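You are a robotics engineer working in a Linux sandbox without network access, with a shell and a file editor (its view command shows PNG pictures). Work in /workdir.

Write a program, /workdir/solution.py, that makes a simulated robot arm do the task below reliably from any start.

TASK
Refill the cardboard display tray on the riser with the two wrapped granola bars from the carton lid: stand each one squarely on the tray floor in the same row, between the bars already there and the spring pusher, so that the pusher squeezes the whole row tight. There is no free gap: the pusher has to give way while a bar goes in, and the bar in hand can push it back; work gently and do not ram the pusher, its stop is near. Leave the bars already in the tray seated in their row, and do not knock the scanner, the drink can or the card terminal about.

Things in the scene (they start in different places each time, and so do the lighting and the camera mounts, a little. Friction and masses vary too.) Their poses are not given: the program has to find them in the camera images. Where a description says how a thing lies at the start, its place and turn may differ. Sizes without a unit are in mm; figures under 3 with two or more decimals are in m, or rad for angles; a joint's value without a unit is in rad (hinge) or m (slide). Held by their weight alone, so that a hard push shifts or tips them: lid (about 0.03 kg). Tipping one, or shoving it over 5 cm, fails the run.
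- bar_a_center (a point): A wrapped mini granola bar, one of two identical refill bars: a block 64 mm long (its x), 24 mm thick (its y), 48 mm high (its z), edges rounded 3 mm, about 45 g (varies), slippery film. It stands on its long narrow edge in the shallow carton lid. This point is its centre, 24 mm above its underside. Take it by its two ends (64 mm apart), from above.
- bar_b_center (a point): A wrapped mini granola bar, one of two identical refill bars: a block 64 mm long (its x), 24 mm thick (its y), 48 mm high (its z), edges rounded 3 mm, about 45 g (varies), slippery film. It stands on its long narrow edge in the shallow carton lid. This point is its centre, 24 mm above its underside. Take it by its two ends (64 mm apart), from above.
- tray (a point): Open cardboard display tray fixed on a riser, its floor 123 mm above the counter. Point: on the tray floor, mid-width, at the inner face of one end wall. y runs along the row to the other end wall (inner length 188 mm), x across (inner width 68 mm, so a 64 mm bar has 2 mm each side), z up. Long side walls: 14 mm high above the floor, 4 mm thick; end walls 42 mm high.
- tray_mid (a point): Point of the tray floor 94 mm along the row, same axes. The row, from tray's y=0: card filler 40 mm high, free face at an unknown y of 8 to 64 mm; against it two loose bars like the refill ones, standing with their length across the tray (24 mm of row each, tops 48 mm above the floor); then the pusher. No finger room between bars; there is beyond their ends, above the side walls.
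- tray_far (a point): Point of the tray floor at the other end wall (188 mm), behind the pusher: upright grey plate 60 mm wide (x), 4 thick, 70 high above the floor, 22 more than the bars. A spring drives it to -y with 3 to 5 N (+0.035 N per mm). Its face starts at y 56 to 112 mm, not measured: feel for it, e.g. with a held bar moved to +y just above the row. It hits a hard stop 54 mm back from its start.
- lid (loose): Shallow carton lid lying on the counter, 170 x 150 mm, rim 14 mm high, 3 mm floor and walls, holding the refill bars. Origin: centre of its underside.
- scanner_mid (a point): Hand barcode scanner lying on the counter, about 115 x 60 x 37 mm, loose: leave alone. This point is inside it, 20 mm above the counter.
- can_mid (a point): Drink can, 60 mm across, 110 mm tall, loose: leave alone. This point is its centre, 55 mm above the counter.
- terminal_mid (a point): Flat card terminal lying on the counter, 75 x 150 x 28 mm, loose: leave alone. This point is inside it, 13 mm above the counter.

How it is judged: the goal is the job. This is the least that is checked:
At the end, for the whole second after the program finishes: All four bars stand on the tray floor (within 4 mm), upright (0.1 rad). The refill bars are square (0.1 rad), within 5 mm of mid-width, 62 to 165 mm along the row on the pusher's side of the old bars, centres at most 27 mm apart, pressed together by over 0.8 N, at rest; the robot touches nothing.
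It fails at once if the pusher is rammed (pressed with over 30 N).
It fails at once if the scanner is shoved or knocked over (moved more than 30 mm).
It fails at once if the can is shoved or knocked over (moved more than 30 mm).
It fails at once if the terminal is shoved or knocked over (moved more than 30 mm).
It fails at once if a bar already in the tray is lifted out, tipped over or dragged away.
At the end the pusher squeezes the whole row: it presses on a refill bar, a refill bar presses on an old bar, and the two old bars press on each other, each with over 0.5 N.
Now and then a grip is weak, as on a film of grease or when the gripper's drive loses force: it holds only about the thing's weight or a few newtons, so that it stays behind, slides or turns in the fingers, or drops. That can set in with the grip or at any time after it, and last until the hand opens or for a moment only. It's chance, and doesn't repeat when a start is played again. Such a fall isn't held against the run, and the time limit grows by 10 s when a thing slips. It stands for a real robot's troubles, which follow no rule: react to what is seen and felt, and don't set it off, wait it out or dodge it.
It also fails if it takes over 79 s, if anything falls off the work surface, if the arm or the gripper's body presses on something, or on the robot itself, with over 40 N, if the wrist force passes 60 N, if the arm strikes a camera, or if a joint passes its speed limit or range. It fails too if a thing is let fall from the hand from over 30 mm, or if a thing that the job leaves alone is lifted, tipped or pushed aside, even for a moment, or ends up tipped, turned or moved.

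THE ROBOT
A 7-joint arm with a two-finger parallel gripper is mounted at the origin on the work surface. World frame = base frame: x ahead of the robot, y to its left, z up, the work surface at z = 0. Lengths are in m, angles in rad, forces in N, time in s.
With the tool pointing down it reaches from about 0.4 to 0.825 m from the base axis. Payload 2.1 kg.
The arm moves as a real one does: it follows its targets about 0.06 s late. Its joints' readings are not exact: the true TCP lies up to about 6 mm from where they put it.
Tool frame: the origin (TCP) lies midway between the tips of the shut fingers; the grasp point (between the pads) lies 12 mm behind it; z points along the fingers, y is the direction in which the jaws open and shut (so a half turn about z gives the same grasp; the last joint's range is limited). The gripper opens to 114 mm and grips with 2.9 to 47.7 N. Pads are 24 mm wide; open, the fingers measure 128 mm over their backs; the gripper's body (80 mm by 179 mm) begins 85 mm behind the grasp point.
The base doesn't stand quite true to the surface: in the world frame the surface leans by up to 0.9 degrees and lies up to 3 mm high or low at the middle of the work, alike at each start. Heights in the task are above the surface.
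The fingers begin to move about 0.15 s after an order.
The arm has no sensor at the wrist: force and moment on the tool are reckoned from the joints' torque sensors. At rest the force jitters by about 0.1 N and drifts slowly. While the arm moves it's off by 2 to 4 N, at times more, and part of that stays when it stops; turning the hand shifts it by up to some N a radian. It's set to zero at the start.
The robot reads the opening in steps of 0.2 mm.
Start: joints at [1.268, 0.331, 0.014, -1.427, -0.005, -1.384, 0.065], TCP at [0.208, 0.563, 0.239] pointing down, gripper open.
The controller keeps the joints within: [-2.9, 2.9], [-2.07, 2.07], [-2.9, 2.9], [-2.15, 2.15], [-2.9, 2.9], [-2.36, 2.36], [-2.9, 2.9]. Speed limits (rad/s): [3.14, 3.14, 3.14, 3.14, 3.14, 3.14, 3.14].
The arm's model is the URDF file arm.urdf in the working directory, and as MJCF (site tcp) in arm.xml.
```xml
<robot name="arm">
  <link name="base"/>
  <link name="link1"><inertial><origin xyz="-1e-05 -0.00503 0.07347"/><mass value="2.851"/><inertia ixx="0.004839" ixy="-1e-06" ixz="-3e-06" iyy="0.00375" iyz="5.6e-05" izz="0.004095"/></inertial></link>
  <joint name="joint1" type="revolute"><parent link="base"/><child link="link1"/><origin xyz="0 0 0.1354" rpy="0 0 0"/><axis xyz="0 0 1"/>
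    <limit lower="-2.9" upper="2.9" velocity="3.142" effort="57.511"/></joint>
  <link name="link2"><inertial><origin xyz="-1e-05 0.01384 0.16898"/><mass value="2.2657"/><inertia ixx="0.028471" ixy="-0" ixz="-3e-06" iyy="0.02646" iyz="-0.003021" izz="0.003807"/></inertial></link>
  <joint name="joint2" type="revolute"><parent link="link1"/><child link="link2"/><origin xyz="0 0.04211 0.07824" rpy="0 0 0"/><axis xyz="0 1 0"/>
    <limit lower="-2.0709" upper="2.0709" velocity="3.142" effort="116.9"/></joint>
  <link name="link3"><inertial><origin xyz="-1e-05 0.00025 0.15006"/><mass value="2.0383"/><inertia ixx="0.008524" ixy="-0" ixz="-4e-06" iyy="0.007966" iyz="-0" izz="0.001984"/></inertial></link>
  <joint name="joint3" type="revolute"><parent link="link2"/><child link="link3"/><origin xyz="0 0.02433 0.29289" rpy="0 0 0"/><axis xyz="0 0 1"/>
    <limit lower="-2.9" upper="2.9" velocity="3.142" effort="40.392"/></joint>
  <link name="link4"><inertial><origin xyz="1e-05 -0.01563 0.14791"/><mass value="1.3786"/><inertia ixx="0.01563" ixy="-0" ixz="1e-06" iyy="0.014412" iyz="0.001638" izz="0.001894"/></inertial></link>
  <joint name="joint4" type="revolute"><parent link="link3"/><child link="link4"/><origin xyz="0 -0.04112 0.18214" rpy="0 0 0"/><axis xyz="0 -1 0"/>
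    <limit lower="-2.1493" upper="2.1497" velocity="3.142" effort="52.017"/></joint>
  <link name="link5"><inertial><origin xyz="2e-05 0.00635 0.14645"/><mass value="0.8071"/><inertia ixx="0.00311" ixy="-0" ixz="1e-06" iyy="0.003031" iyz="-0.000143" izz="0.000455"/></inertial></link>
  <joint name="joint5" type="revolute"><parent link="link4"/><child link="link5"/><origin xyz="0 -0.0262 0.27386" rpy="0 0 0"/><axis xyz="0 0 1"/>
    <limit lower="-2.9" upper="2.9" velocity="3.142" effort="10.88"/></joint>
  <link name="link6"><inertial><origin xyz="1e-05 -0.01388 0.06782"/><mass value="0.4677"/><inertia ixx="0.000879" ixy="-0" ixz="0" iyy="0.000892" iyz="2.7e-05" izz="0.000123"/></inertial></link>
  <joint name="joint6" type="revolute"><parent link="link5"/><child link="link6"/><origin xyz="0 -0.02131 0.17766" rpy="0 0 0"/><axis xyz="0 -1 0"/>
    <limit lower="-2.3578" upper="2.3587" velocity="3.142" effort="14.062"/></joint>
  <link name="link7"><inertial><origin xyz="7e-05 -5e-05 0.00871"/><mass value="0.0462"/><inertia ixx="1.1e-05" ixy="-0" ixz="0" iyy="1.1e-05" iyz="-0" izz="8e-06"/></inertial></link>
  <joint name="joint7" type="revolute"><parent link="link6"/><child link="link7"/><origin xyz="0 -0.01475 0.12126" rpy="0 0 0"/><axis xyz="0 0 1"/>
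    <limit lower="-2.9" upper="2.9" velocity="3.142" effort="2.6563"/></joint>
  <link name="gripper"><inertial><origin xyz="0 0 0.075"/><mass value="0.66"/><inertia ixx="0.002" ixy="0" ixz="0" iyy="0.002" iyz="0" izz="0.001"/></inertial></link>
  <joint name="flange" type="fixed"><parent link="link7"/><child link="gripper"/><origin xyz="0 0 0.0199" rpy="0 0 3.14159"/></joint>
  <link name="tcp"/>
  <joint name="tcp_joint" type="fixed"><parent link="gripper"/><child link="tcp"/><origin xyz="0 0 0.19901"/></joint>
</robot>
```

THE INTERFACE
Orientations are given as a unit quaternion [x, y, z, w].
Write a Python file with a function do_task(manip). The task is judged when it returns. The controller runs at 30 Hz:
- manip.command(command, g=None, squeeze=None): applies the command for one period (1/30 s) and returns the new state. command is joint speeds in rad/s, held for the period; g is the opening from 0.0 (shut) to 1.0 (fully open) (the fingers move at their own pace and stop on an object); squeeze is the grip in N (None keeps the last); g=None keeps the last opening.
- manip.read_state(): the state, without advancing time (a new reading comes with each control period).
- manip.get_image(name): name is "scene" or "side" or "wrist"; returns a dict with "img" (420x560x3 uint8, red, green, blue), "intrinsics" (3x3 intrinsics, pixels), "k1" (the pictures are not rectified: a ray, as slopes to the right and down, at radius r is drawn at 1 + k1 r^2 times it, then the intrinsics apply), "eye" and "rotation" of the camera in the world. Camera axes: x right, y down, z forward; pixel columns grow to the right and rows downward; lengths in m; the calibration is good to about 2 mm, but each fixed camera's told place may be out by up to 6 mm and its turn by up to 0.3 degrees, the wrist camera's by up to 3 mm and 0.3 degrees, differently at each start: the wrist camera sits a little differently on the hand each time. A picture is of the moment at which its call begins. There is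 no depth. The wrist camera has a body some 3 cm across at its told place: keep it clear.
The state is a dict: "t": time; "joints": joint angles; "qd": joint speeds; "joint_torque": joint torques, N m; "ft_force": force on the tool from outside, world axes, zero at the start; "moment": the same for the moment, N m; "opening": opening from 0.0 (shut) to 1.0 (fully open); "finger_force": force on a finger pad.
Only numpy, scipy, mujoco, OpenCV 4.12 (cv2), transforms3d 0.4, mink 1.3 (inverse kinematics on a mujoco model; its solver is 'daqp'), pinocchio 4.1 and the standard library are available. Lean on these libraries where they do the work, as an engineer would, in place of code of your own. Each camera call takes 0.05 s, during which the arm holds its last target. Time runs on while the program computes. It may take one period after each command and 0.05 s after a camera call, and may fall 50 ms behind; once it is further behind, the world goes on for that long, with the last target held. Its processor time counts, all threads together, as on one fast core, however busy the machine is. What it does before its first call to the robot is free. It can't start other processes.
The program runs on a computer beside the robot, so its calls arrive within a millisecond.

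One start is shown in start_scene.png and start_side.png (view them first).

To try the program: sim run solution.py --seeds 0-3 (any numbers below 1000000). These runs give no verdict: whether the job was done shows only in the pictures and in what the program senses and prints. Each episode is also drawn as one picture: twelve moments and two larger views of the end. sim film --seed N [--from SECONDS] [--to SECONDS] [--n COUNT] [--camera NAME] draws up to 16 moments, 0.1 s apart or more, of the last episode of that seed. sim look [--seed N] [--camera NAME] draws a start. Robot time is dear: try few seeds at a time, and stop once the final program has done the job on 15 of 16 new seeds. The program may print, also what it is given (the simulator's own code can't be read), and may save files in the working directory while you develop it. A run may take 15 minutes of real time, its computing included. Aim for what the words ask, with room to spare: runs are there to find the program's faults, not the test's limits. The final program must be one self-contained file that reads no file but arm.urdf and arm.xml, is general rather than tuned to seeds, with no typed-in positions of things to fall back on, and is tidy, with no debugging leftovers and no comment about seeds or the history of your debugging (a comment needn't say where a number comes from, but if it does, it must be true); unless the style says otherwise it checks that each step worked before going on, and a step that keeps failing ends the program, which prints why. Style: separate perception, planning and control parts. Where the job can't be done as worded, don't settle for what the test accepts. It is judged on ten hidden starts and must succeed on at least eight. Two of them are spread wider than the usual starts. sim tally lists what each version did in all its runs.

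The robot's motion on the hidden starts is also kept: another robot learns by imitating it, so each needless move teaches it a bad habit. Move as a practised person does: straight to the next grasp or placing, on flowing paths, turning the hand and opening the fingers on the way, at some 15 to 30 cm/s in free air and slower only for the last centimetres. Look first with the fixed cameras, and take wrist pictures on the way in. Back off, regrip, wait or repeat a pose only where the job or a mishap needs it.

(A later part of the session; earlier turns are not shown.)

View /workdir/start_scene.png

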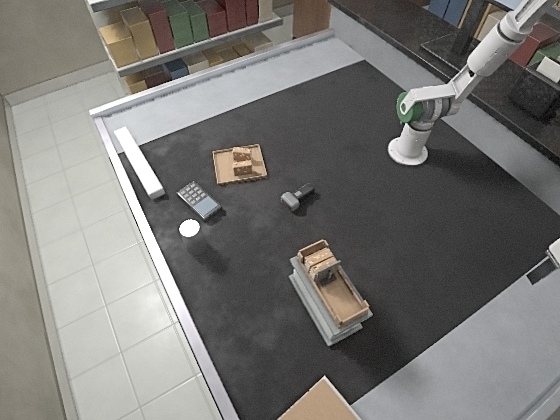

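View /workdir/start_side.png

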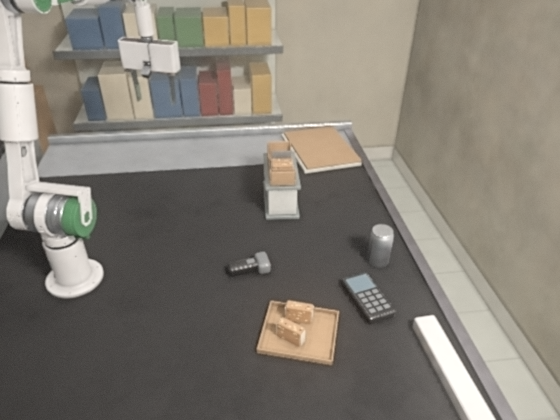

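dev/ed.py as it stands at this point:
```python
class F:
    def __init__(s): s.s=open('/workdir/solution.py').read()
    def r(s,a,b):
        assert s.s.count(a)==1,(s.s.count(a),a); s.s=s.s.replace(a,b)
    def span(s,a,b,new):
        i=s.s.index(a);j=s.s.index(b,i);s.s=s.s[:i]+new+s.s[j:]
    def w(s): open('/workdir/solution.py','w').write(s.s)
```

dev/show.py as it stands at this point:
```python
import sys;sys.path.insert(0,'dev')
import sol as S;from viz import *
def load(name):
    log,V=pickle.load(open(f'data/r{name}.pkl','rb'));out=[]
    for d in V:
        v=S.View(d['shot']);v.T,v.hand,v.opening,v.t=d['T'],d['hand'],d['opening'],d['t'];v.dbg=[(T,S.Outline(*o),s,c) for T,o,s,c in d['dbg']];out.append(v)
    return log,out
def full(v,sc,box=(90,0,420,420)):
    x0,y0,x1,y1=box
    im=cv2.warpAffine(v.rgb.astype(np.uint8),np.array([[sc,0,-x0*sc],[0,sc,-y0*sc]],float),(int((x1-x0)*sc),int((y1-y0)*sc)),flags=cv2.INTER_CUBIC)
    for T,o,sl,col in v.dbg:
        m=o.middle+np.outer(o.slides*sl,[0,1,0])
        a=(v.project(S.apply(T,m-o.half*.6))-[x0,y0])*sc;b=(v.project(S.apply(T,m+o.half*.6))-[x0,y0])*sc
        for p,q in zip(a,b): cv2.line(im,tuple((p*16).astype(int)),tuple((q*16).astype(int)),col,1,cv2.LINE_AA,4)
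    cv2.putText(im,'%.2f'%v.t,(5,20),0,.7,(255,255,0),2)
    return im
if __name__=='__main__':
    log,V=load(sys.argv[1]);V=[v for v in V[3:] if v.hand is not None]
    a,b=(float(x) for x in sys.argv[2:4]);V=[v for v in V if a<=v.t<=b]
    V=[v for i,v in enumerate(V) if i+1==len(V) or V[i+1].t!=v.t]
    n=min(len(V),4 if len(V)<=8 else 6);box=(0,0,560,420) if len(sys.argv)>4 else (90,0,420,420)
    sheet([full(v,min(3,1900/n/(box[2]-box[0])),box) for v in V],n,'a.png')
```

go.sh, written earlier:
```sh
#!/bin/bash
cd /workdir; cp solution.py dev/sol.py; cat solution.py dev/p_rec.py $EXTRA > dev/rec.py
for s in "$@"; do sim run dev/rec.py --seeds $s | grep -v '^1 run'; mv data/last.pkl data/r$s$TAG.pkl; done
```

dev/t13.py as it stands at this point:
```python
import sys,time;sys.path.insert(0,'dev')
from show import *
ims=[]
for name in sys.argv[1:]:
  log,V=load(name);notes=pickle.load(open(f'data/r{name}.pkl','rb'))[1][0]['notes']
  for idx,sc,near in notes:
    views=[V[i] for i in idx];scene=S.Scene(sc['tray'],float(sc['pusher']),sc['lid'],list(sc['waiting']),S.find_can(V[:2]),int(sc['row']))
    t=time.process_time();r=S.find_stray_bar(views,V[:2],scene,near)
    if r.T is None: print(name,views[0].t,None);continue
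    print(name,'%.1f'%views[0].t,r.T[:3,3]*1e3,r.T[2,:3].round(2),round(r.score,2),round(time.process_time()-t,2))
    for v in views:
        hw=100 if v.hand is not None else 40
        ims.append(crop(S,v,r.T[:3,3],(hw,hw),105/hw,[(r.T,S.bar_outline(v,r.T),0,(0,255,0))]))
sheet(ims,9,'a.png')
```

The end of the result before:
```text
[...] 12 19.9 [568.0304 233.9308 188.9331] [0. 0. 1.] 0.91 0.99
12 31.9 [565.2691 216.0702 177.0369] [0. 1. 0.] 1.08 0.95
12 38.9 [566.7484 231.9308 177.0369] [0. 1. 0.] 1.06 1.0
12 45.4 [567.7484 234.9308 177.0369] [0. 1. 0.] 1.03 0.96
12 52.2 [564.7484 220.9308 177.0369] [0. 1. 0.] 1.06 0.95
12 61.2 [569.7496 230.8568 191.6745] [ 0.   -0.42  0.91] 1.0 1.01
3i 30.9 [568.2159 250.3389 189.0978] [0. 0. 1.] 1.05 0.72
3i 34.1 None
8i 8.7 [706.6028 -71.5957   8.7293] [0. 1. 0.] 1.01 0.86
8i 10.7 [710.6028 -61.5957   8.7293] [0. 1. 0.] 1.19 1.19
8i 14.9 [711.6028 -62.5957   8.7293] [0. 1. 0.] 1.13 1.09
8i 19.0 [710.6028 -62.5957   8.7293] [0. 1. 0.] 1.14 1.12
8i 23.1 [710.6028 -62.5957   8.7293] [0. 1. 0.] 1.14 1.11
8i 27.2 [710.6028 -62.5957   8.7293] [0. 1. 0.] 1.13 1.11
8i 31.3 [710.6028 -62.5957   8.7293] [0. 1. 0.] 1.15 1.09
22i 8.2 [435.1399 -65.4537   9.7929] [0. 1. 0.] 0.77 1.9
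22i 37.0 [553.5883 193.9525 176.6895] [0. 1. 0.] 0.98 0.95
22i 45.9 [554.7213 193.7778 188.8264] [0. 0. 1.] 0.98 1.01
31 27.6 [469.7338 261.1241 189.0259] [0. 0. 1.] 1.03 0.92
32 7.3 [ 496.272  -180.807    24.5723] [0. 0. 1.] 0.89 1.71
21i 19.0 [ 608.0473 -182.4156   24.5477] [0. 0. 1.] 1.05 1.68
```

```bash
cd /workdir && cat > dev/e3.py <<'EOF'
import sys;sys.path.insert(0,'dev')
from ed import F
f=F()
f.r("if found.score > 0.35 and","if found.score > 0.6 and")
f.r("askew * np.array([-1, -0.7, 0, 0.7, 1])","askew * np.array([-1.25, -1, -0.7, 0, 0.7, 1, 1.25])")
f.r('''    def brake(self, ramp):
        stroke = Stroke(self.velocity * ramp, ramp, ramp, t=ramp)
        self.strokes, self.goal = [stroke], self.target + stroke.to_go
''','''    def brake(self, ramp):
        """Come to a stop, no lower than the hand is now."""
        stroke = Stroke(self.velocity * ramp, ramp, ramp, t=ramp)
        self.strokes, self.goal = [stroke], self.target + stroke.to_go
        self.move(raised(self.goal, max(self.hand[2, 3] - self.goal[2], 0)), 0.15, ramp)
''')
f.r('''        touched = arm.feel(base, 9, left=0.72)
        self.check_grip(arm.look())
        touched = touched or arm.feel(base, 9, left=0.25) or arm.lower(raised(above_floor, -9 * MM), 0.018, 5)
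''','''        if arm.feel(base, 9, left=0.72):
            raise Mishap("the bar caught on the row")
        self.check_grip(arm.look())
        touched = arm.feel(base, 9, left=0.25) or arm.lower(raised(above_floor, -9 * MM), 0.018, 5)
''')
f.w()
EOF
python dev/e3.py; cp data/r31.pkl data/r31a.pkl; cp data/r32.pkl data/r32a.pkl; python - <<'EOF'
import pickle
db=pickle.load(open('/workdir/data/db.pkl','rb'))
for n in('31','32'):
    db[n+'a']=db.pop(n)
    for l in db[n+'a']:
        for c in l:c['name']=n+'a'
pickle.dump(db,open('/workdir/data/db.pkl','wb'))
EOF
dev/go.sh 31 32 34 35 | grep -v like
```

```text
seed 31: ran (32.5 s, 1.27 s of it while the program computed)
  peaks (forces smoothed over 0.04 s; joint_speed as a share of its limit): {'wrist_N': 11.35, 'joint_speed': 0.31}
  printed:
     4.14   refine_bar [ 436.283 -324.776   25.581] d [-1.006  0.379] 0.78
     5.42   held [ 0.702 -0.    -3.505] lean -0.0 yaw 0.4 roll -0.0 exp [-0.048 -0.115 -3.505] open 64.2
     7.81   fit_tray [469.928 191.862 121.581] 88.09 pusher 60.3 (exp 56.0) sup 0.69
      7.8 s: the bar has moved in the fingers
     8.19   follow [ 0.702 -0.    -2.   ] lean -2.0 yaw 0.4 roll -0.0
     8.98   fit_tray [469.578 190.897 121.581] 88.08 pusher 60.5 (exp 60.3) sup 0.66
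     8.98   fit_tray [469.871 190.968 116.346] 88.05 pusher 61.0 (exp 60.5) sup 0.95
    10.40   lower True [ -0.647 -39.662  52.061] held [ 0.702 -0.    -2.   ] open 64.2
    11.03   recognise (array([0.75, 0.  , 0.  ]), array([0.712]))
    11.86   held [-0.212  0.    -2.712] lean -0.0 yaw -0.4 roll 0.1 exp [ 0.788 -1.012 -2.711] open 64.2
     12.0 s: the grip has gone weak
    12.72   fit_tray [469.078 189.434 116.346] 88.06 pusher 60.9 (exp 61.0) sup 0.76
    12.72   fit_tray [468.958 189.519 117.111] 87.98 pusher 60.9 (exp 60.9) sup 0.79
    13.54   lower True [ -0.551 -39.977  49.176] held [-0.212  0.    -2.712] open 64.2
    14.14   recognise (array([0.75, 0.  , 0.  ]), array([0.894]))
    14.98   held [ 1.026  0.    -3.592] lean 0.0 yaw -0.8 roll -0.0 exp [ 0.526  0.549 -3.592] open 64.2
    15.95   fit_tray [469.147 190.011 117.484] 87.98 pusher 60.7 (exp 60.9) sup 0.74
    17.32   fit_tray [468.369 191.58  116.846] 87.89 pusher 86.2 (exp 88.0) sup 0.83
    18.78   lower True [ 0.242  3.023 -0.894] held [ 1.026  0.    -3.592] open 64.2
    19.65   fit_tray [468.799 191.345 116.766] 88.05 pusher 83.1 (exp 84.7) sup 0.82
     19.6 s: 3 bars stand in the row
    22.47   refine_bar [ 454.589 -387.387   25.711] d [-1.068  0.331] 0.78
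    23.75   held [-0.159  0.    -3.042] lean 0.0 yaw 0.0 roll 0.0 exp [ 0.091 -0.283 -3.042] open 64.2
    27.22   fit_tray [468.884 190.974 117.861] 88.00 pusher 83.7 (exp 84.7) sup 0.79
    28.58   fit_tray [468.257 191.54  116.618] 87.97 pusher 109.0 (exp 109.8) sup 0.81
    29.98   lower True [-0.741  3.784  0.239] held [-0.159  0.    -3.042] open 64.2
    30.85   fit_tray [468.723 191.53  115.097] 88.08 pusher 106.4 (exp 107.7) sup 0.82
     30.9 s: 4 bars stand in the row
seed 31 drawn, picture: /workdir/pics/film_55_31.png
seed 32: ran (46.77 s, 5.97 s of it while the program computed)
  peaks (forces smoothed over 0.04 s; joint_speed as a share of its limit): {'wrist_N': 7.77, 'joint_speed': 0.75}
  printed:
     3.71   refine_bar [ 498.017 -179.503   25.202] d [2.731 0.212] 0.60
     4.99   held [-0.647  0.    -3.383] lean 0.0 yaw -0.0 roll -0.0 exp [ 0.103 -0.13  -3.383] open 64.2
     6.97   fit_tray [504.583 220.971 121.202] 81.90 pusher 113.0 (exp 113.0) sup 0.94
     8.03   fit_tray [503.541 222.189 117.474] 81.92 pusher 110.1 (exp 113.0) sup 0.90
      9.0 s: the bar has moved in the fingers
     9.19   follow [-22.147   0.    -18.   ] lean -62.0 yaw 0.0 roll -0.0
    10.42   fit_tray [502.683 221.372 117.474] 82.10 pusher 110.3 (exp 110.1) sup 0.78
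    10.42   fit_tray [502.74  221.363 117.307] 82.12 pusher 110.3 (exp 110.3) sup 0.78
    12.17   lower True [ -3.036 -36.214  53.717] held [-22.147   0.    -18.   ] open 64.0
    13.47   recognise None
    14.57   stray (array([512.946, 260.201, 189.307]), array([0., 0., 1.]), np.float64(0.88))
    16.38   refine_bar [515.053 263.917 189.307] d [2.107 3.716] 0.59
     18.4 s: the fingers didn't close on the bar's ends
    20.12   stray (array([516.43 , 302.824, 189.307]), array([0., 0., 1.]), np.float64(0.87))
    22.00   refine_bar [514.546 304.027 189.307] d [-1.885  1.204] 0.56
    23.72   held [-2.187 -0.    -2.773] lean -0.0 yaw -0.4 roll 0.1 exp [-0.187 -0.3   -2.772] open 64.2
     23.7 s: the bar is the wrong way up
    25.00   stray (array([513.43 , 301.824, 189.307]), array([0., 0., 1.]), np.float64(0.97))
    26.76   refine_bar [514.36  300.754 189.307] d [ 0.93  -1.069] 0.85
    28.48   held [ 0.817 -0.    -3.276] lean -152.0 yaw 0.7 roll -0.4 exp [-0.286  0.266 -2.689] open 64.2
     28.7 s: the grip has gone weak
    29.38   fit_tray [504.344 220.843 117.307] 82.05 pusher 110.7 (exp 110.3) sup 0.86
    29.38   fit_tray [504.387 220.835 117.245] 82.07 pusher 110.7 (exp 110.7) sup 0.88
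    31.62   lower True [  1.286 -39.637  38.304] held [ 0.817 -0.    -3.276] open 64.0
    33.12   stray (array([517.213, 301.705, 177.245]), array([0., 1., 0.]), np.float64(1.12))
    35.07   refine_bar [516.002 299.388 177.245] d [-1.211 -2.317] 0.97
    36.75   held [ 0.777 -0.    -3.227] lean -62.0 yaw 0.0 roll 0.0 exp [-0.106  0.18  -2.757] open 64.6
     37.6 s: the bar doesn't sit square in the fingers
    38.13   fit_tray [503.109 219.677 117.245] 81.81 pusher 111.4 (exp 110.7) sup 0.89
    38.13   fit_tray [503.24  219.586 117.873] 81.88 pusher 111.6 (exp 111.4) sup 0.87
    40.22   lower True [  0.907 -39.26   47.483] held [ 0.777 -0.    -3.227] open 64.6
    41.52   recognise (array([3. , 7.5, 0. ]), array([0.425]))
    42.19   held [ 4.146  0.    -2.569] lean 0.1 yaw 1.6 roll 0.0 exp [ 1.396 -1.213 -2.565] open 64.4
     42.7 s: the bar doesn't sit square in the fingers
    43.34   fit_tray [502.898 220.071 117.873] 81.80 pusher 111.3 (exp 111.6) sup 0.86
    43.34   fit_tray [502.793 219.987 117.275] 81.77 pusher 111.3 (exp 111.3) sup 0.88
    44.39   lower True [  0.131 -39.722  48.423] held [ 4.146  0.    -2.569] open 64.4
    45.02   recognise (array([1.5, 0. , 0. ]), array([0.525]))
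    Stopped: the bar isn't in the row after 6 tries
seed 32 drawn, picture: /workdir/pics/film_56_32.png
seed 34: ran (24.11 s, 0.23 s of it while the program computed)
  peaks (forces smoothed over 0.04 s; joint_speed as a share of its limit): {'wrist_N': 12.55, 'joint_speed': 0.28}
  printed:
     3.58   refine_bar [ 462.663 -138.609   25.651] d [-2.521  0.383] 0.56
     4.86   held [-0.135  0.    -3.478] lean 0.0 yaw -0.9 roll -0.0 exp [ 0.115  0.017 -3.478] open 64.4
     6.67   fit_tray [399.099 208.329 121.651] 95.47 pusher 101.0 (exp 101.0) sup 0.82
     7.69   fit_tray [398.155 207.51  119.098] 95.35 pusher 101.0 (exp 101.0) sup 0.83
     9.06   fit_tray [398.06  207.279 118.092] 95.43 pusher 128.7 (exp 128.7) sup 0.83
    10.49   lower True [ 0.064  3.273 -0.249] held [-0.135  0.    -3.478] open 64.4
    11.36   fit_tray [398.632 207.905 112.316] 95.50 pusher 122.9 (exp 125.0) sup 0.77
     11.4 s: 3 bars stand in the row
    13.81   refine_bar [ 412.837 -223.92    25.711] d [0.478 0.521] 0.72
    15.09   held [ 0.501  0.    -3.344] lean 0.0 yaw -0.9 roll -0.0 exp [ 0.001 -0.234 -3.344] open 64.4
    18.32   fit_tray [397.961 207.469 118.185] 95.35 pusher 125.0 (exp 125.0) sup 0.85
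    19.69   fit_tray [397.871 206.944 118.361] 95.41 pusher 149.6 (exp 150.8) sup 0.70
    19.94   fit_tray [397.8   206.959 118.634] 95.41 pusher 150.0 (exp 151.1) sup 0.85
    20.16   fit_tray [397.922 206.933 118.243] 95.46 pusher 151.2 (exp 150.8) sup 0.80
    21.59   lower True [ 0.03   6.622 -0.017] held [ 0.501  0.    -3.344] open 64.2
    22.46   fit_tray [398.608 206.43  113.671] 95.53 pusher 148.8 (exp 149.0) sup 0.72
     22.5 s: 4 bars stand in the row
seed 34 drawn, picture: /workdir/pics/film_57_34.png
seed 35: ran (23.07 s, 0.25 s of it while the program computed)
  peaks (forces smoothed over 0.04 s; joint_speed as a share of its limit): {'wrist_N': 12.44, 'joint_speed': 0.3}
  printed:
     3.77   refine_bar [ 420.173 -205.167   25.929] d [3.25  1.426] 0.67
     5.05   held [ 1.372 -0.    -3.621] lean 0.0 yaw -0.8 roll -0.1 exp [-0.128 -0.022 -3.62 ] open 64.2
     6.87   fit_tray [463.358 143.409 121.929] 107.39 pusher 56.5 (exp 56.0) sup 0.62
     7.62   fit_tray [462.808 143.296 118.678] 107.33 pusher 56.1 (exp 56.5) sup 0.83
     8.98   fit_tray [462.644 142.582 118.195] 107.25 pusher 83.1 (exp 83.8) sup 0.80
    10.38   lower True [-0.16   4.18   0.617] held [ 1.372 -0.    -3.621] open 64.2
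    11.25   fit_tray [462.885 142.567 118.227] 107.31 pusher 80.7 (exp 80.1) sup 0.77
     11.2 s: 3 bars stand in the row
    13.53   refine_bar [ 420.006 -283.924   26.171] d [0.417 2.515] 0.72
    14.82   held [-1.751 -0.    -3.2  ] lean 0.0 yaw -1.3 roll -0.0 exp [-0.251 -0.271 -3.2  ] open 64.4
    17.82   fit_tray [462.687 142.55  118.664] 107.22 pusher 80.7 (exp 80.1) sup 0.85
    19.18   fit_tray [462.672 142.376 118.141] 107.31 pusher 108.3 (exp 106.8) sup 0.76
    20.55   lower True [-0.634  2.052  0.514] held [-1.751 -0.    -3.2  ] open 64.4
    21.42   fit_tray [462.919 142.516 116.457] 107.34 pusher 104.2 (exp 104.7) sup 0.81
     21.4 s: 4 bars stand in the row
seed 35 drawn, picture: /workdir/pics/film_58_35.png
```

```bash
cd /workdir && python dev/show.py 31 5 16 && cp pics/a.png pics/b.png; python dev/show.py 32 7.5 46; python - <<'EOF'
import sys;sys.path.insert(0,'dev')
from show import *
for n in('31','32'):
    log,V=load(n);last=None
    for c,s,g in log:
        k=(g,round(s['finger_force']/4),round(s['opening']*114) if g==0 else 0)
        if k!=last and g==0: print(n,'%.2f'%s['t'],'%.1f %.1f'%(s['opening']*114,s['finger_force']),end=' | ')
        if last and last[0]==0 and g: print()
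        last=k
EOF
```

View /workdir/pics/b.png

View /workdir/pics/a.png

```text
31 5.06 88.1 0.0 | 31 5.19 87.4 0.0 | 31 5.22 85.0 0.0 | 31 5.26 81.5 0.0 | 31 5.29 77.6 0.0 | 31 5.33 73.3 0.0 | 31 5.36 69.0 0.0 | 31 5.39 64.4 0.1 | 31 5.42 64.2 37.9 | 31 7.31 64.2 16.0 | 31 7.34 64.2 5.5 | 31 7.44 64.2 38.0 | 31 7.47 64.2 38.0 | 31 7.58 64.2 38.0 | 31 7.64 64.2 38.0 | 31 7.74 64.2 38.0 | 31 7.92 64.2 38.0 | 31 8.03 64.2 38.0 | 31 8.06 64.2 38.0 | 31 8.12 64.2 38.0 | 31 8.16 64.2 38.0 | 31 8.19 64.2 38.0 | 31 8.75 64.2 38.0 | 31 8.78 64.2 38.0 | 31 8.88 64.2 38.0 | 31 8.95 64.2 38.0 | 31 8.98 64.2 38.0 | 31 9.07 64.2 38.0 | 31 9.10 64.2 38.0 | 31 9.17 64.2 38.0 | 31 9.20 64.2 38.0 | 31 9.30 64.2 38.0 | 31 9.37 64.2 38.0 | 31 9.40 64.2 38.0 | 31 9.50 64.2 38.0 | 31 9.53 64.2 38.0 | 31 9.60 64.2 38.0 | 31 9.63 64.2 38.0 | 31 9.67 64.2 38.0 | 31 9.80 64.2 38.0 | 31 9.87 64.2 38.0 | 31 9.93 64.2 38.0 | 31 10.00 64.2 38.0 | 31 10.07 64.2 38.0 | 31 10.10 64.2 38.0 | 31 10.13 64.2 38.0 | 31 10.20 64.2 38.0 | 31 10.30 64.2 38.0 | 
31 11.49 88.1 0.0 | 31 11.62 87.4 0.0 | 31 11.66 85.0 0.0 | 31 11.69 81.5 0.0 | 31 11.72 77.6 0.0 | 31 11.76 73.3 0.0 | 31 11.79 69.0 0.0 | 31 11.82 64.4 0.5 | 31 11.86 64.2 37.9 | 31 12.01 64.2 38.0 | 31 12.04 64.2 12.0 | 31 12.07 64.2 3.8 | 31 12.11 64.2 1.5 | 31 12.36 64.2 38.1 | 31 12.39 64.2 38.0 | 31 12.49 64.2 38.0 | 31 12.53 64.2 38.0 | 31 12.56 64.2 38.0 | 31 12.66 64.2 38.0 | 31 12.69 64.2 38.0 | 31 12.81 64.2 38.0 | 31 12.84 64.2 38.0 | 31 12.88 64.2 38.0 | 31 12.97 64.2 38.0 | 31 13.01 64.2 38.0 | 31 13.04 64.2 38.0 | 31 13.14 64.2 38.0 | 31 13.18 64.2 38.0 | 31 13.21 64.2 38.0 | 31 13.24 64.2 38.0 | 31 13.31 64.2 38.0 | 31 13.34 64.2 38.0 | 31 13.41 64.2 38.0 | 31 13.44 64.2 38.0 | 
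31 14.62 88.1 0.0 | 31 14.75 87.4 0.0 | 31 14.78 85.0 0.0 | 31 14.82 81.5 0.0 | 31 14.85 77.6 0.0 | 31 14.88 73.3 0.0 | 31 14.92 69.0 0.0 | 31 14.95 64.4 2.6 | 31 14.98 64.2 37.9 | 
31 23.38 88.1 0.0 | 31 23.52 87.4 0.0 | 31 23.55 85.0 0.0 | 31 23.58 81.5 0.0 | 31 23.62 77.6 0.0 | 31 23.65 73.3 0.0 | 31 23.68 69.0 0.0 | 31 23.72 64.4 0.6 | 31 23.75 64.2 37.9 | 
32 4.62 88.1 0.0 | 32 4.76 87.4 0.0 | 32 4.79 85.0 0.0 | 32 4.83 81.5 0.0 | 32 4.86 77.6 0.0 | 32 4.89 73.3 0.0 | 32 4.92 69.0 0.0 | 32 4.96 64.4 0.5 | 32 4.99 64.2 37.9 | 32 5.17 64.2 29.5 | 32 5.21 64.2 24.5 | 32 8.68 64.2 38.0 | 32 8.71 64.0 38.0 | 32 8.78 64.2 38.0 | 32 8.84 64.2 38.0 | 32 8.88 64.2 38.0 | 32 8.94 64.2 38.0 | 32 8.97 64.2 38.0 | 32 9.06 64.2 38.0 | 32 9.19 64.2 38.0 | 32 9.72 64.2 38.0 | 32 9.92 64.2 38.0 | 32 9.95 64.2 38.0 | 32 10.08 64.2 38.0 | 32 10.12 64.2 38.0 | 32 10.15 64.2 38.0 | 32 10.18 64.2 38.0 | 32 10.35 64.2 38.0 | 32 10.38 64.0 38.0 | 32 10.53 64.2 38.0 | 32 10.57 64.2 38.0 | 32 10.60 64.2 38.0 | 32 10.73 64.2 38.0 | 32 10.77 64.2 38.0 | 32 10.80 64.2 38.0 | 32 10.90 64.2 38.0 | 32 10.93 64.2 38.0 | 32 11.00 64.2 38.0 | 32 11.13 64.2 38.0 | 32 11.23 64.2 38.0 | 32 11.27 64.2 38.0 | 32 11.30 64.2 38.0 | 32 11.33 64.2 38.0 | 32 11.37 64.2 38.0 | 32 11.43 64.2 38.0 | 32 11.47 64.2 38.0 | 32 11.53 64.2 38.0 | 32 11.57 64.2 38.0 | 32 11.63 64.2 38.0 | 32 11.67 64.2 38.0 | 32 11.70 64.2 38.0 | 32 11.80 64.2 38.0 | 32 11.83 64.2 38.0 | 32 11.87 64.2 38.0 | 32 11.90 64.2 38.0 | 32 11.97 64.0 38.0 | 32 12.07 64.2 38.0 | 
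32 17.73 88.1 0.0 | 32 17.86 87.4 0.0 | 32 17.89 85.0 0.0 | 32 17.93 81.5 0.0 | 32 17.96 77.6 0.0 | 32 17.99 73.3 0.0 | 32 18.02 69.0 0.0 | 32 18.06 64.4 0.0 | 32 18.09 60.1 0.0 | 32 18.12 55.5 0.0 | 32 18.16 51.0 0.0 | 32 18.19 46.4 0.0 | 32 18.23 41.9 0.0 | 32 18.26 37.5 0.0 | 32 18.29 33.0 0.0 | 32 18.32 28.4 0.0 | 32 18.36 23.9 0.0 | 32 18.39 19.3 0.0 | 32 18.43 14.7 0.0 | 32 18.46 10.4 0.0 | 32 18.49 5.9 0.0 | 32 18.52 2.8 0.0 | 
32 23.35 88.1 0.0 | 32 23.48 87.4 0.0 | 32 23.52 85.0 0.0 | 32 23.55 81.5 0.0 | 32 23.58 77.6 0.0 | 32 23.62 73.3 0.0 | 32 23.65 69.0 0.0 | 32 23.68 64.4 0.0 | 32 23.72 64.2 38.0 | 
32 28.11 88.1 0.0 | 32 28.24 87.4 0.0 | 32 28.27 85.0 0.0 | 32 28.31 81.5 0.0 | 32 28.34 77.6 0.0 | 32 28.38 73.3 0.0 | 32 28.41 69.0 0.0 | 32 28.44 64.4 2.4 | 32 28.48 64.2 38.0 | 32 28.66 64.2 16.0 | 32 28.69 64.2 7.1 | 32 28.73 64.2 5.7 | 32 30.32 64.0 38.0 | 32 30.36 64.0 38.0 | 32 30.43 64.0 38.0 | 32 30.46 64.0 38.0 | 32 30.49 64.0 38.0 | 32 30.52 64.0 38.0 | 32 30.56 64.0 38.0 | 32 30.59 64.0 38.0 | 32 30.62 64.0 38.0 | 32 30.66 64.0 38.0 | 32 30.76 64.0 38.0 | 32 30.79 64.0 38.0 | 32 30.89 64.0 38.0 | 32 30.93 64.0 38.0 | 32 30.99 64.0 38.0 | 32 31.06 64.0 38.0 | 32 31.12 64.0 38.0 | 32 31.16 64.0 38.0 | 32 31.19 64.0 38.0 | 32 31.29 64.0 38.0 | 32 31.36 64.0 38.0 | 32 31.39 64.0 38.0 | 32 31.46 64.0 38.0 | 
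32 36.42 88.1 0.0 | 32 36.55 87.4 0.0 | 32 36.58 85.0 0.0 | 32 36.62 81.5 0.0 | 32 36.65 77.6 0.0 | 32 36.68 73.3 0.0 | 32 36.72 69.0 0.0 | 32 36.75 64.6 33.1 | 32 36.83 64.6 37.4 | 
32 41.83 88.1 0.0 | 32 41.96 87.4 0.0 | 32 41.99 85.0 0.0 | 32 42.02 81.5 0.0 | 32 42.06 77.6 0.0 | 32 42.09 73.3 0.0 | 32 42.12 69.0 0.0 | 32 42.16 64.6 21.9 | 32 42.19 64.4 37.7 |
```

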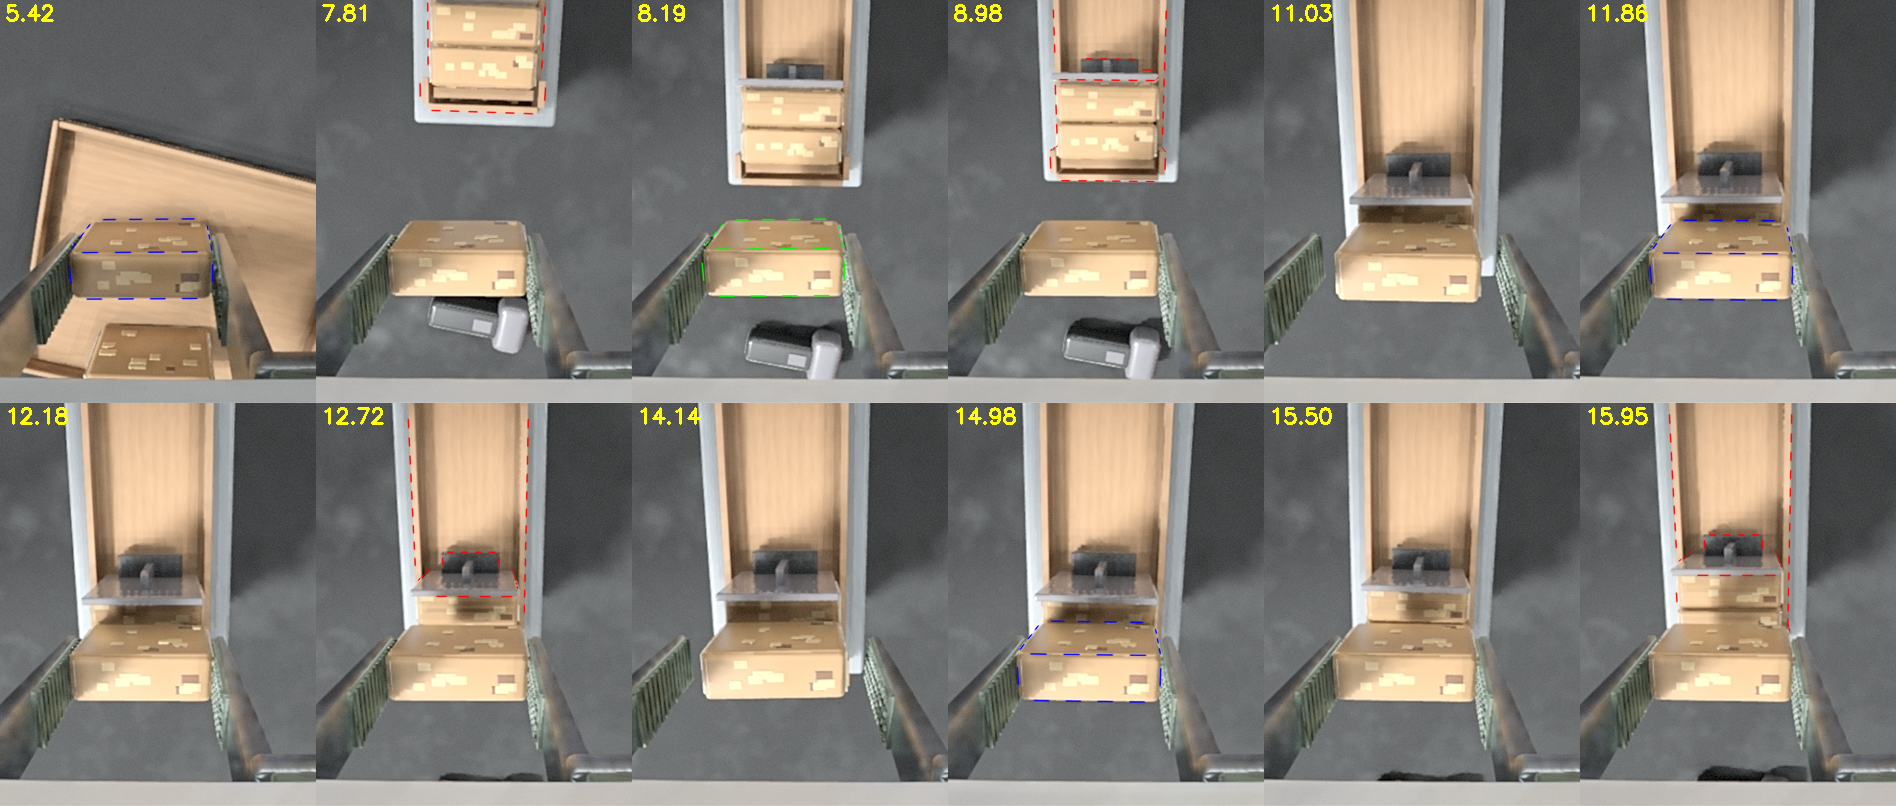

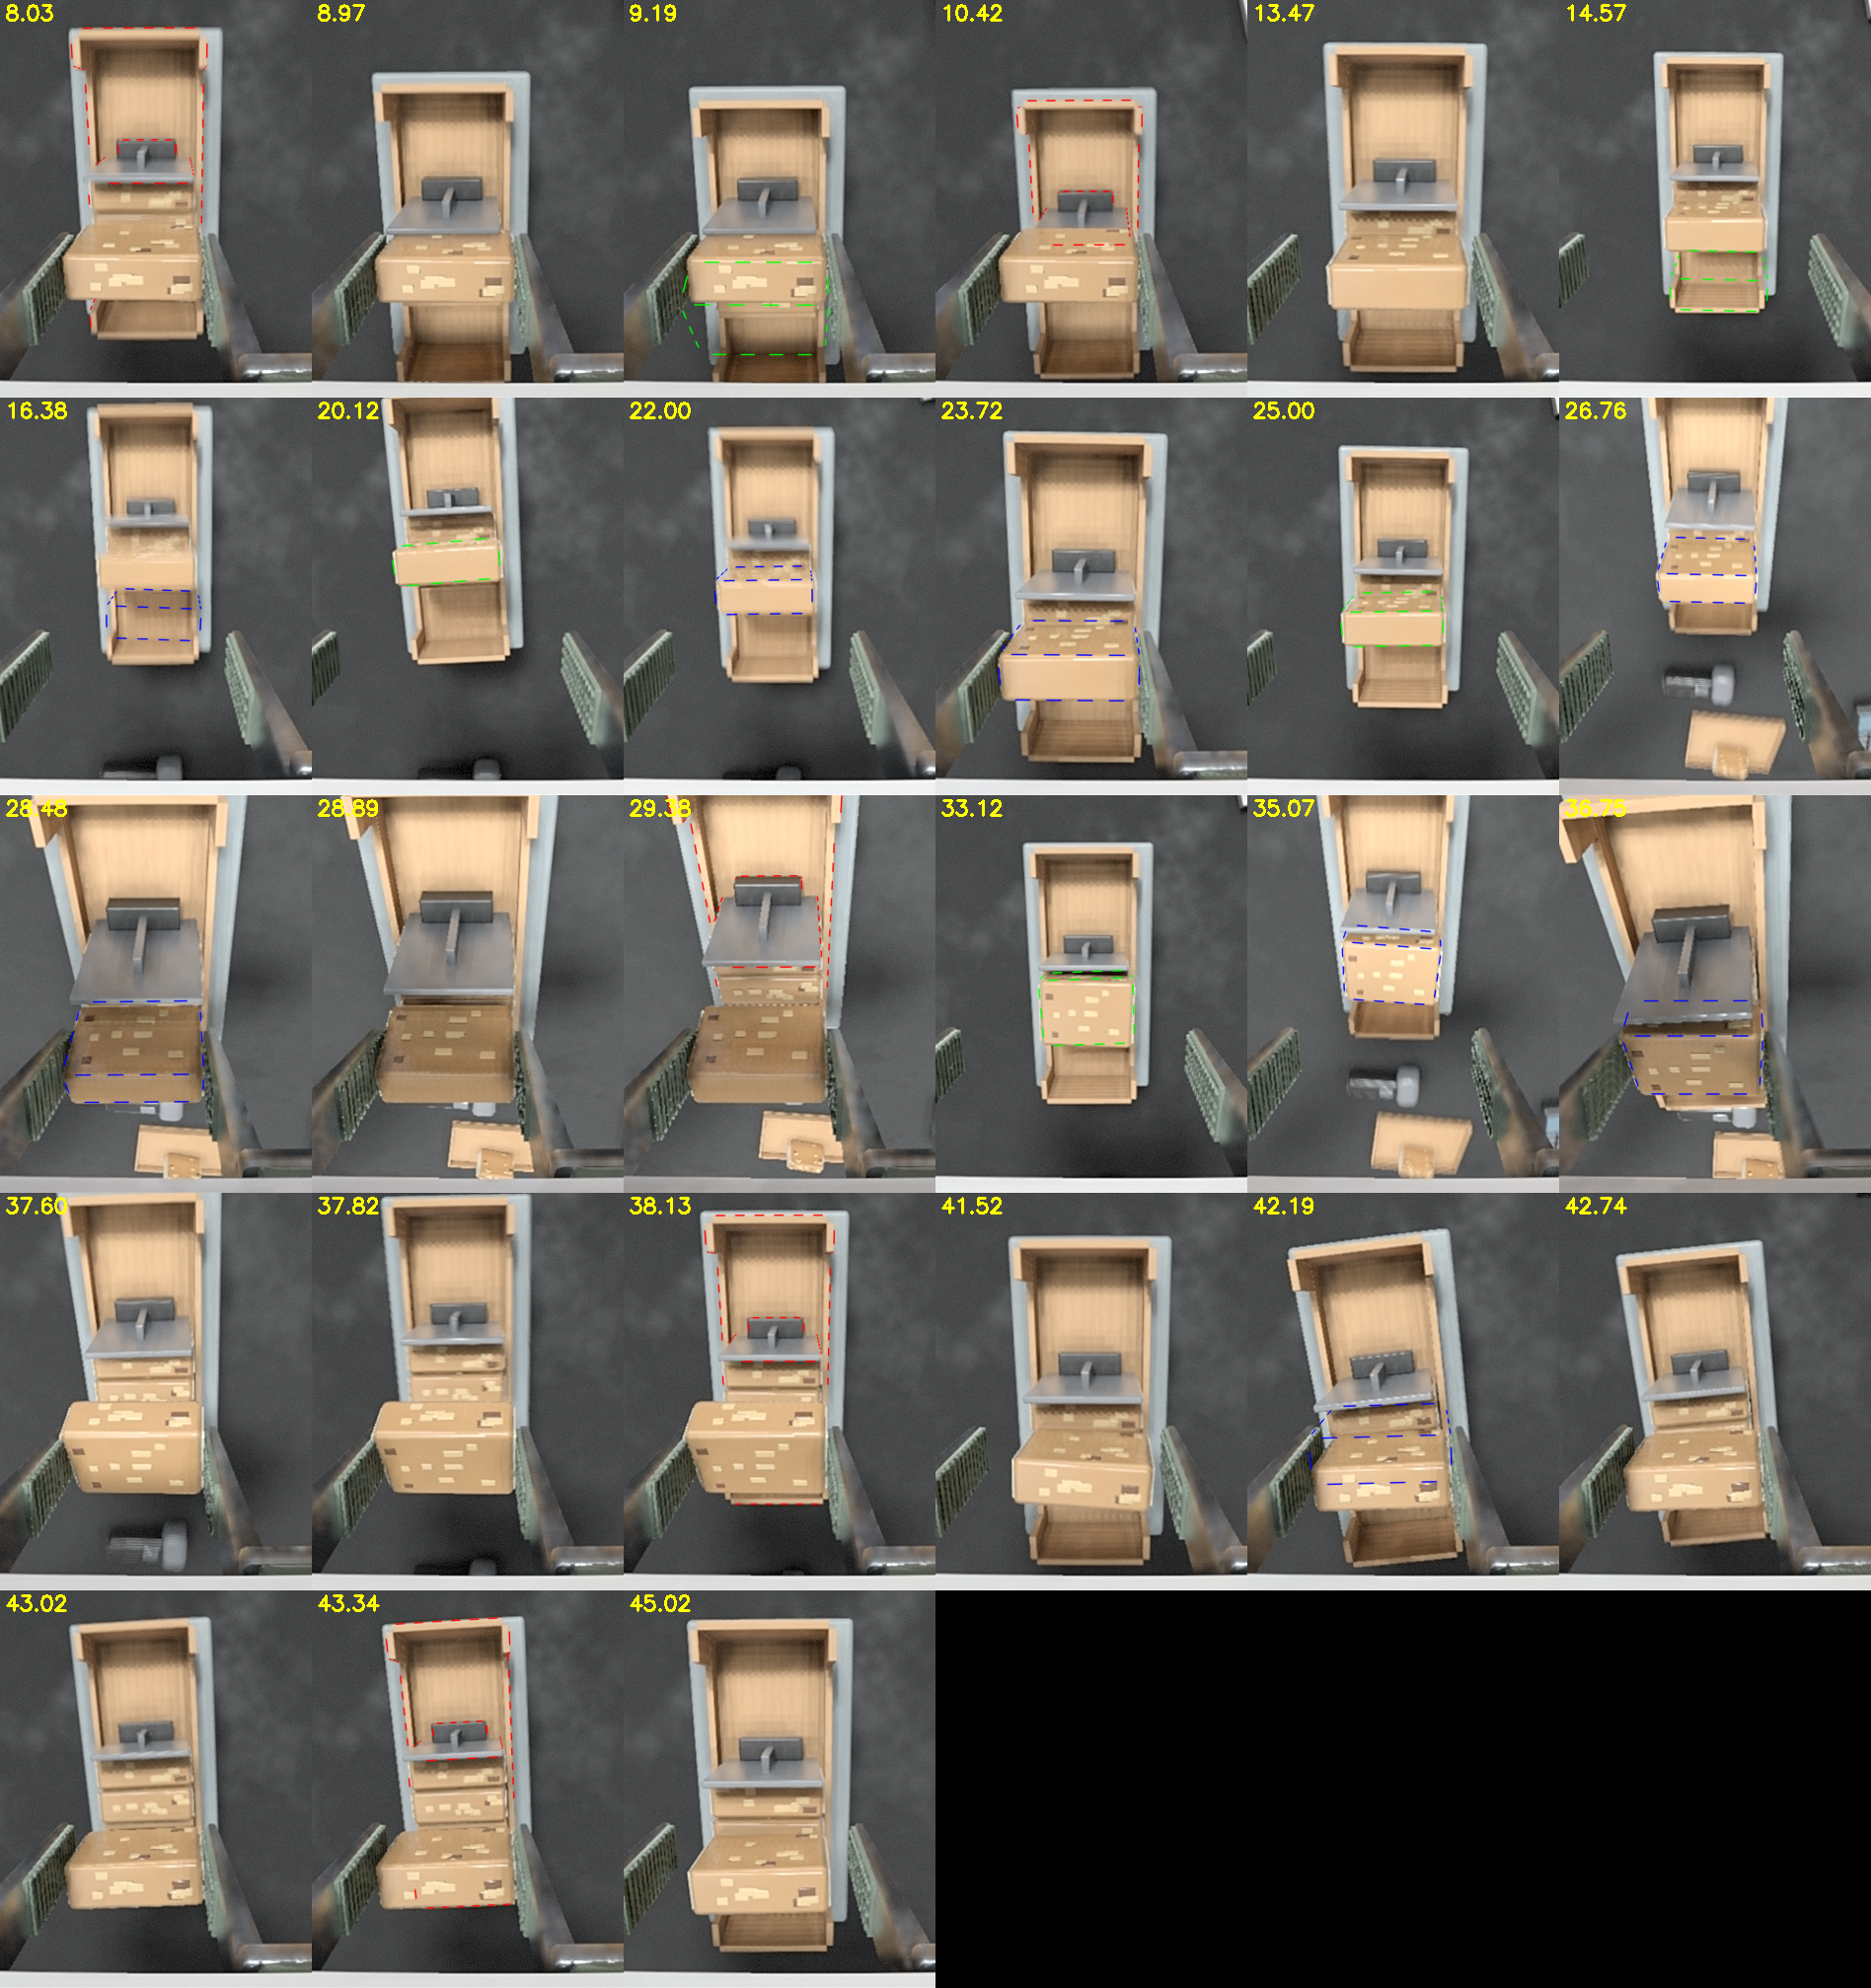

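```bash
cd /workdir && cp data/r32.pkl data/r32b.pkl; cp data/r31.pkl data/r31b.pkl; cat > dev/t21.py <<'EOF'
import sys,time;sys.path.insert(0,'dev')
from show import *
ims=[]
for name in sys.argv[1:]:
    log,V=load(name);h=None;notes=pickle.load(open(f'data/r{name}.pkl','rb'))[1][0].get('notes');tray=None
    for v in V:
        if v.hand is None: continue
        for d in v.dbg:
            if d[3]==(255,0,0) and d[0][2,3]>.1: tray=(d[0],d[2])
        d=[d for d in v.dbg if d[3]==(0,0,255)]
        if v.opening>.07 or v.opening<.06: h=None;continue
        if d and h is None:
            scr=[S.tray_solid(notes[0][1]['tray'],S.row_boxes(float(notes[0][1]['pusher']),int(notes[0][1]['row'])))] if notes and d[0][0][2,3]>.1 else []
            h=S.HeldBar(v,d[0][0],scr);continue
        if h is None: continue
        h.hidden_below=.188 if v.hand[2,3]<.2 and abs(v.hand[2,2])>.99 else -9
        if h.has_moved(v):
            t=time.process_time();h.follow(v);T=v.hand@h.pose
            print(name,'%.2f'%v.t,h.pose[:3,3]*1e3,'lean %.0f'%np.degrees(S.upright_lean(h.pose)),'like %.2f'%h.likeness(v,h.pose[:3,:3],h.pose[None,:3,3])[0],'edge %.2f'%S.EdgeMap(v,T[:3,3],.07).bar_scores(T[:3,:3],T[None,:3,3])[0],'%.2f'%(time.process_time()-t))
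            im=crop(S,v,v.hand[:3,3],(125,125),1.25,[(T,S.bar_outline(v,T),0,(0,255,0))]);cv2.putText(im,'%s %.1f'%(name,v.t),(5,20),0,.7,(255,255,0),2);ims.append(im)
sheet(ims,6,'a.png')
EOF
python dev/t21.py 32b 31b 31a 22i 21i 3i 12
```

View /workdir/pics/a.png

```text
32b 8.97 [-3.3966 -0.     -3.    ] lean -4 like 0.89 edge 0.56 0.40
31b 7.81 [ 0.7024 -0.     -2.    ] lean -2 like 0.78 edge 0.93 0.41
22i 32.52 [-17.4223  -0.     -20.    ] lean -72 like 0.81 edge 0.73 0.33
22i 32.74 [-18.4223  -0.     -21.    ] lean -98 like 0.57 edge 0.60 0.22
22i 34.18 [-13.9223  -0.     -24.    ] lean -98 like 0.43 edge 0.42 0.25
21i 16.20 [-20.2028   0.       4.    ] lean -36 like 0.00 edge 0.52 0.16
3i 7.37 [0.1003 0.     4.    ] lean 0 like 0.92 edge 0.76 0.41
12 26.18 [-23.5502  -0.     -12.    ] lean -65 like 0.70 edge 0.70 0.34
12 57.70 [-21.2481  -0.      17.    ] lean -37 like 0.49 edge 0.71 0.37
```

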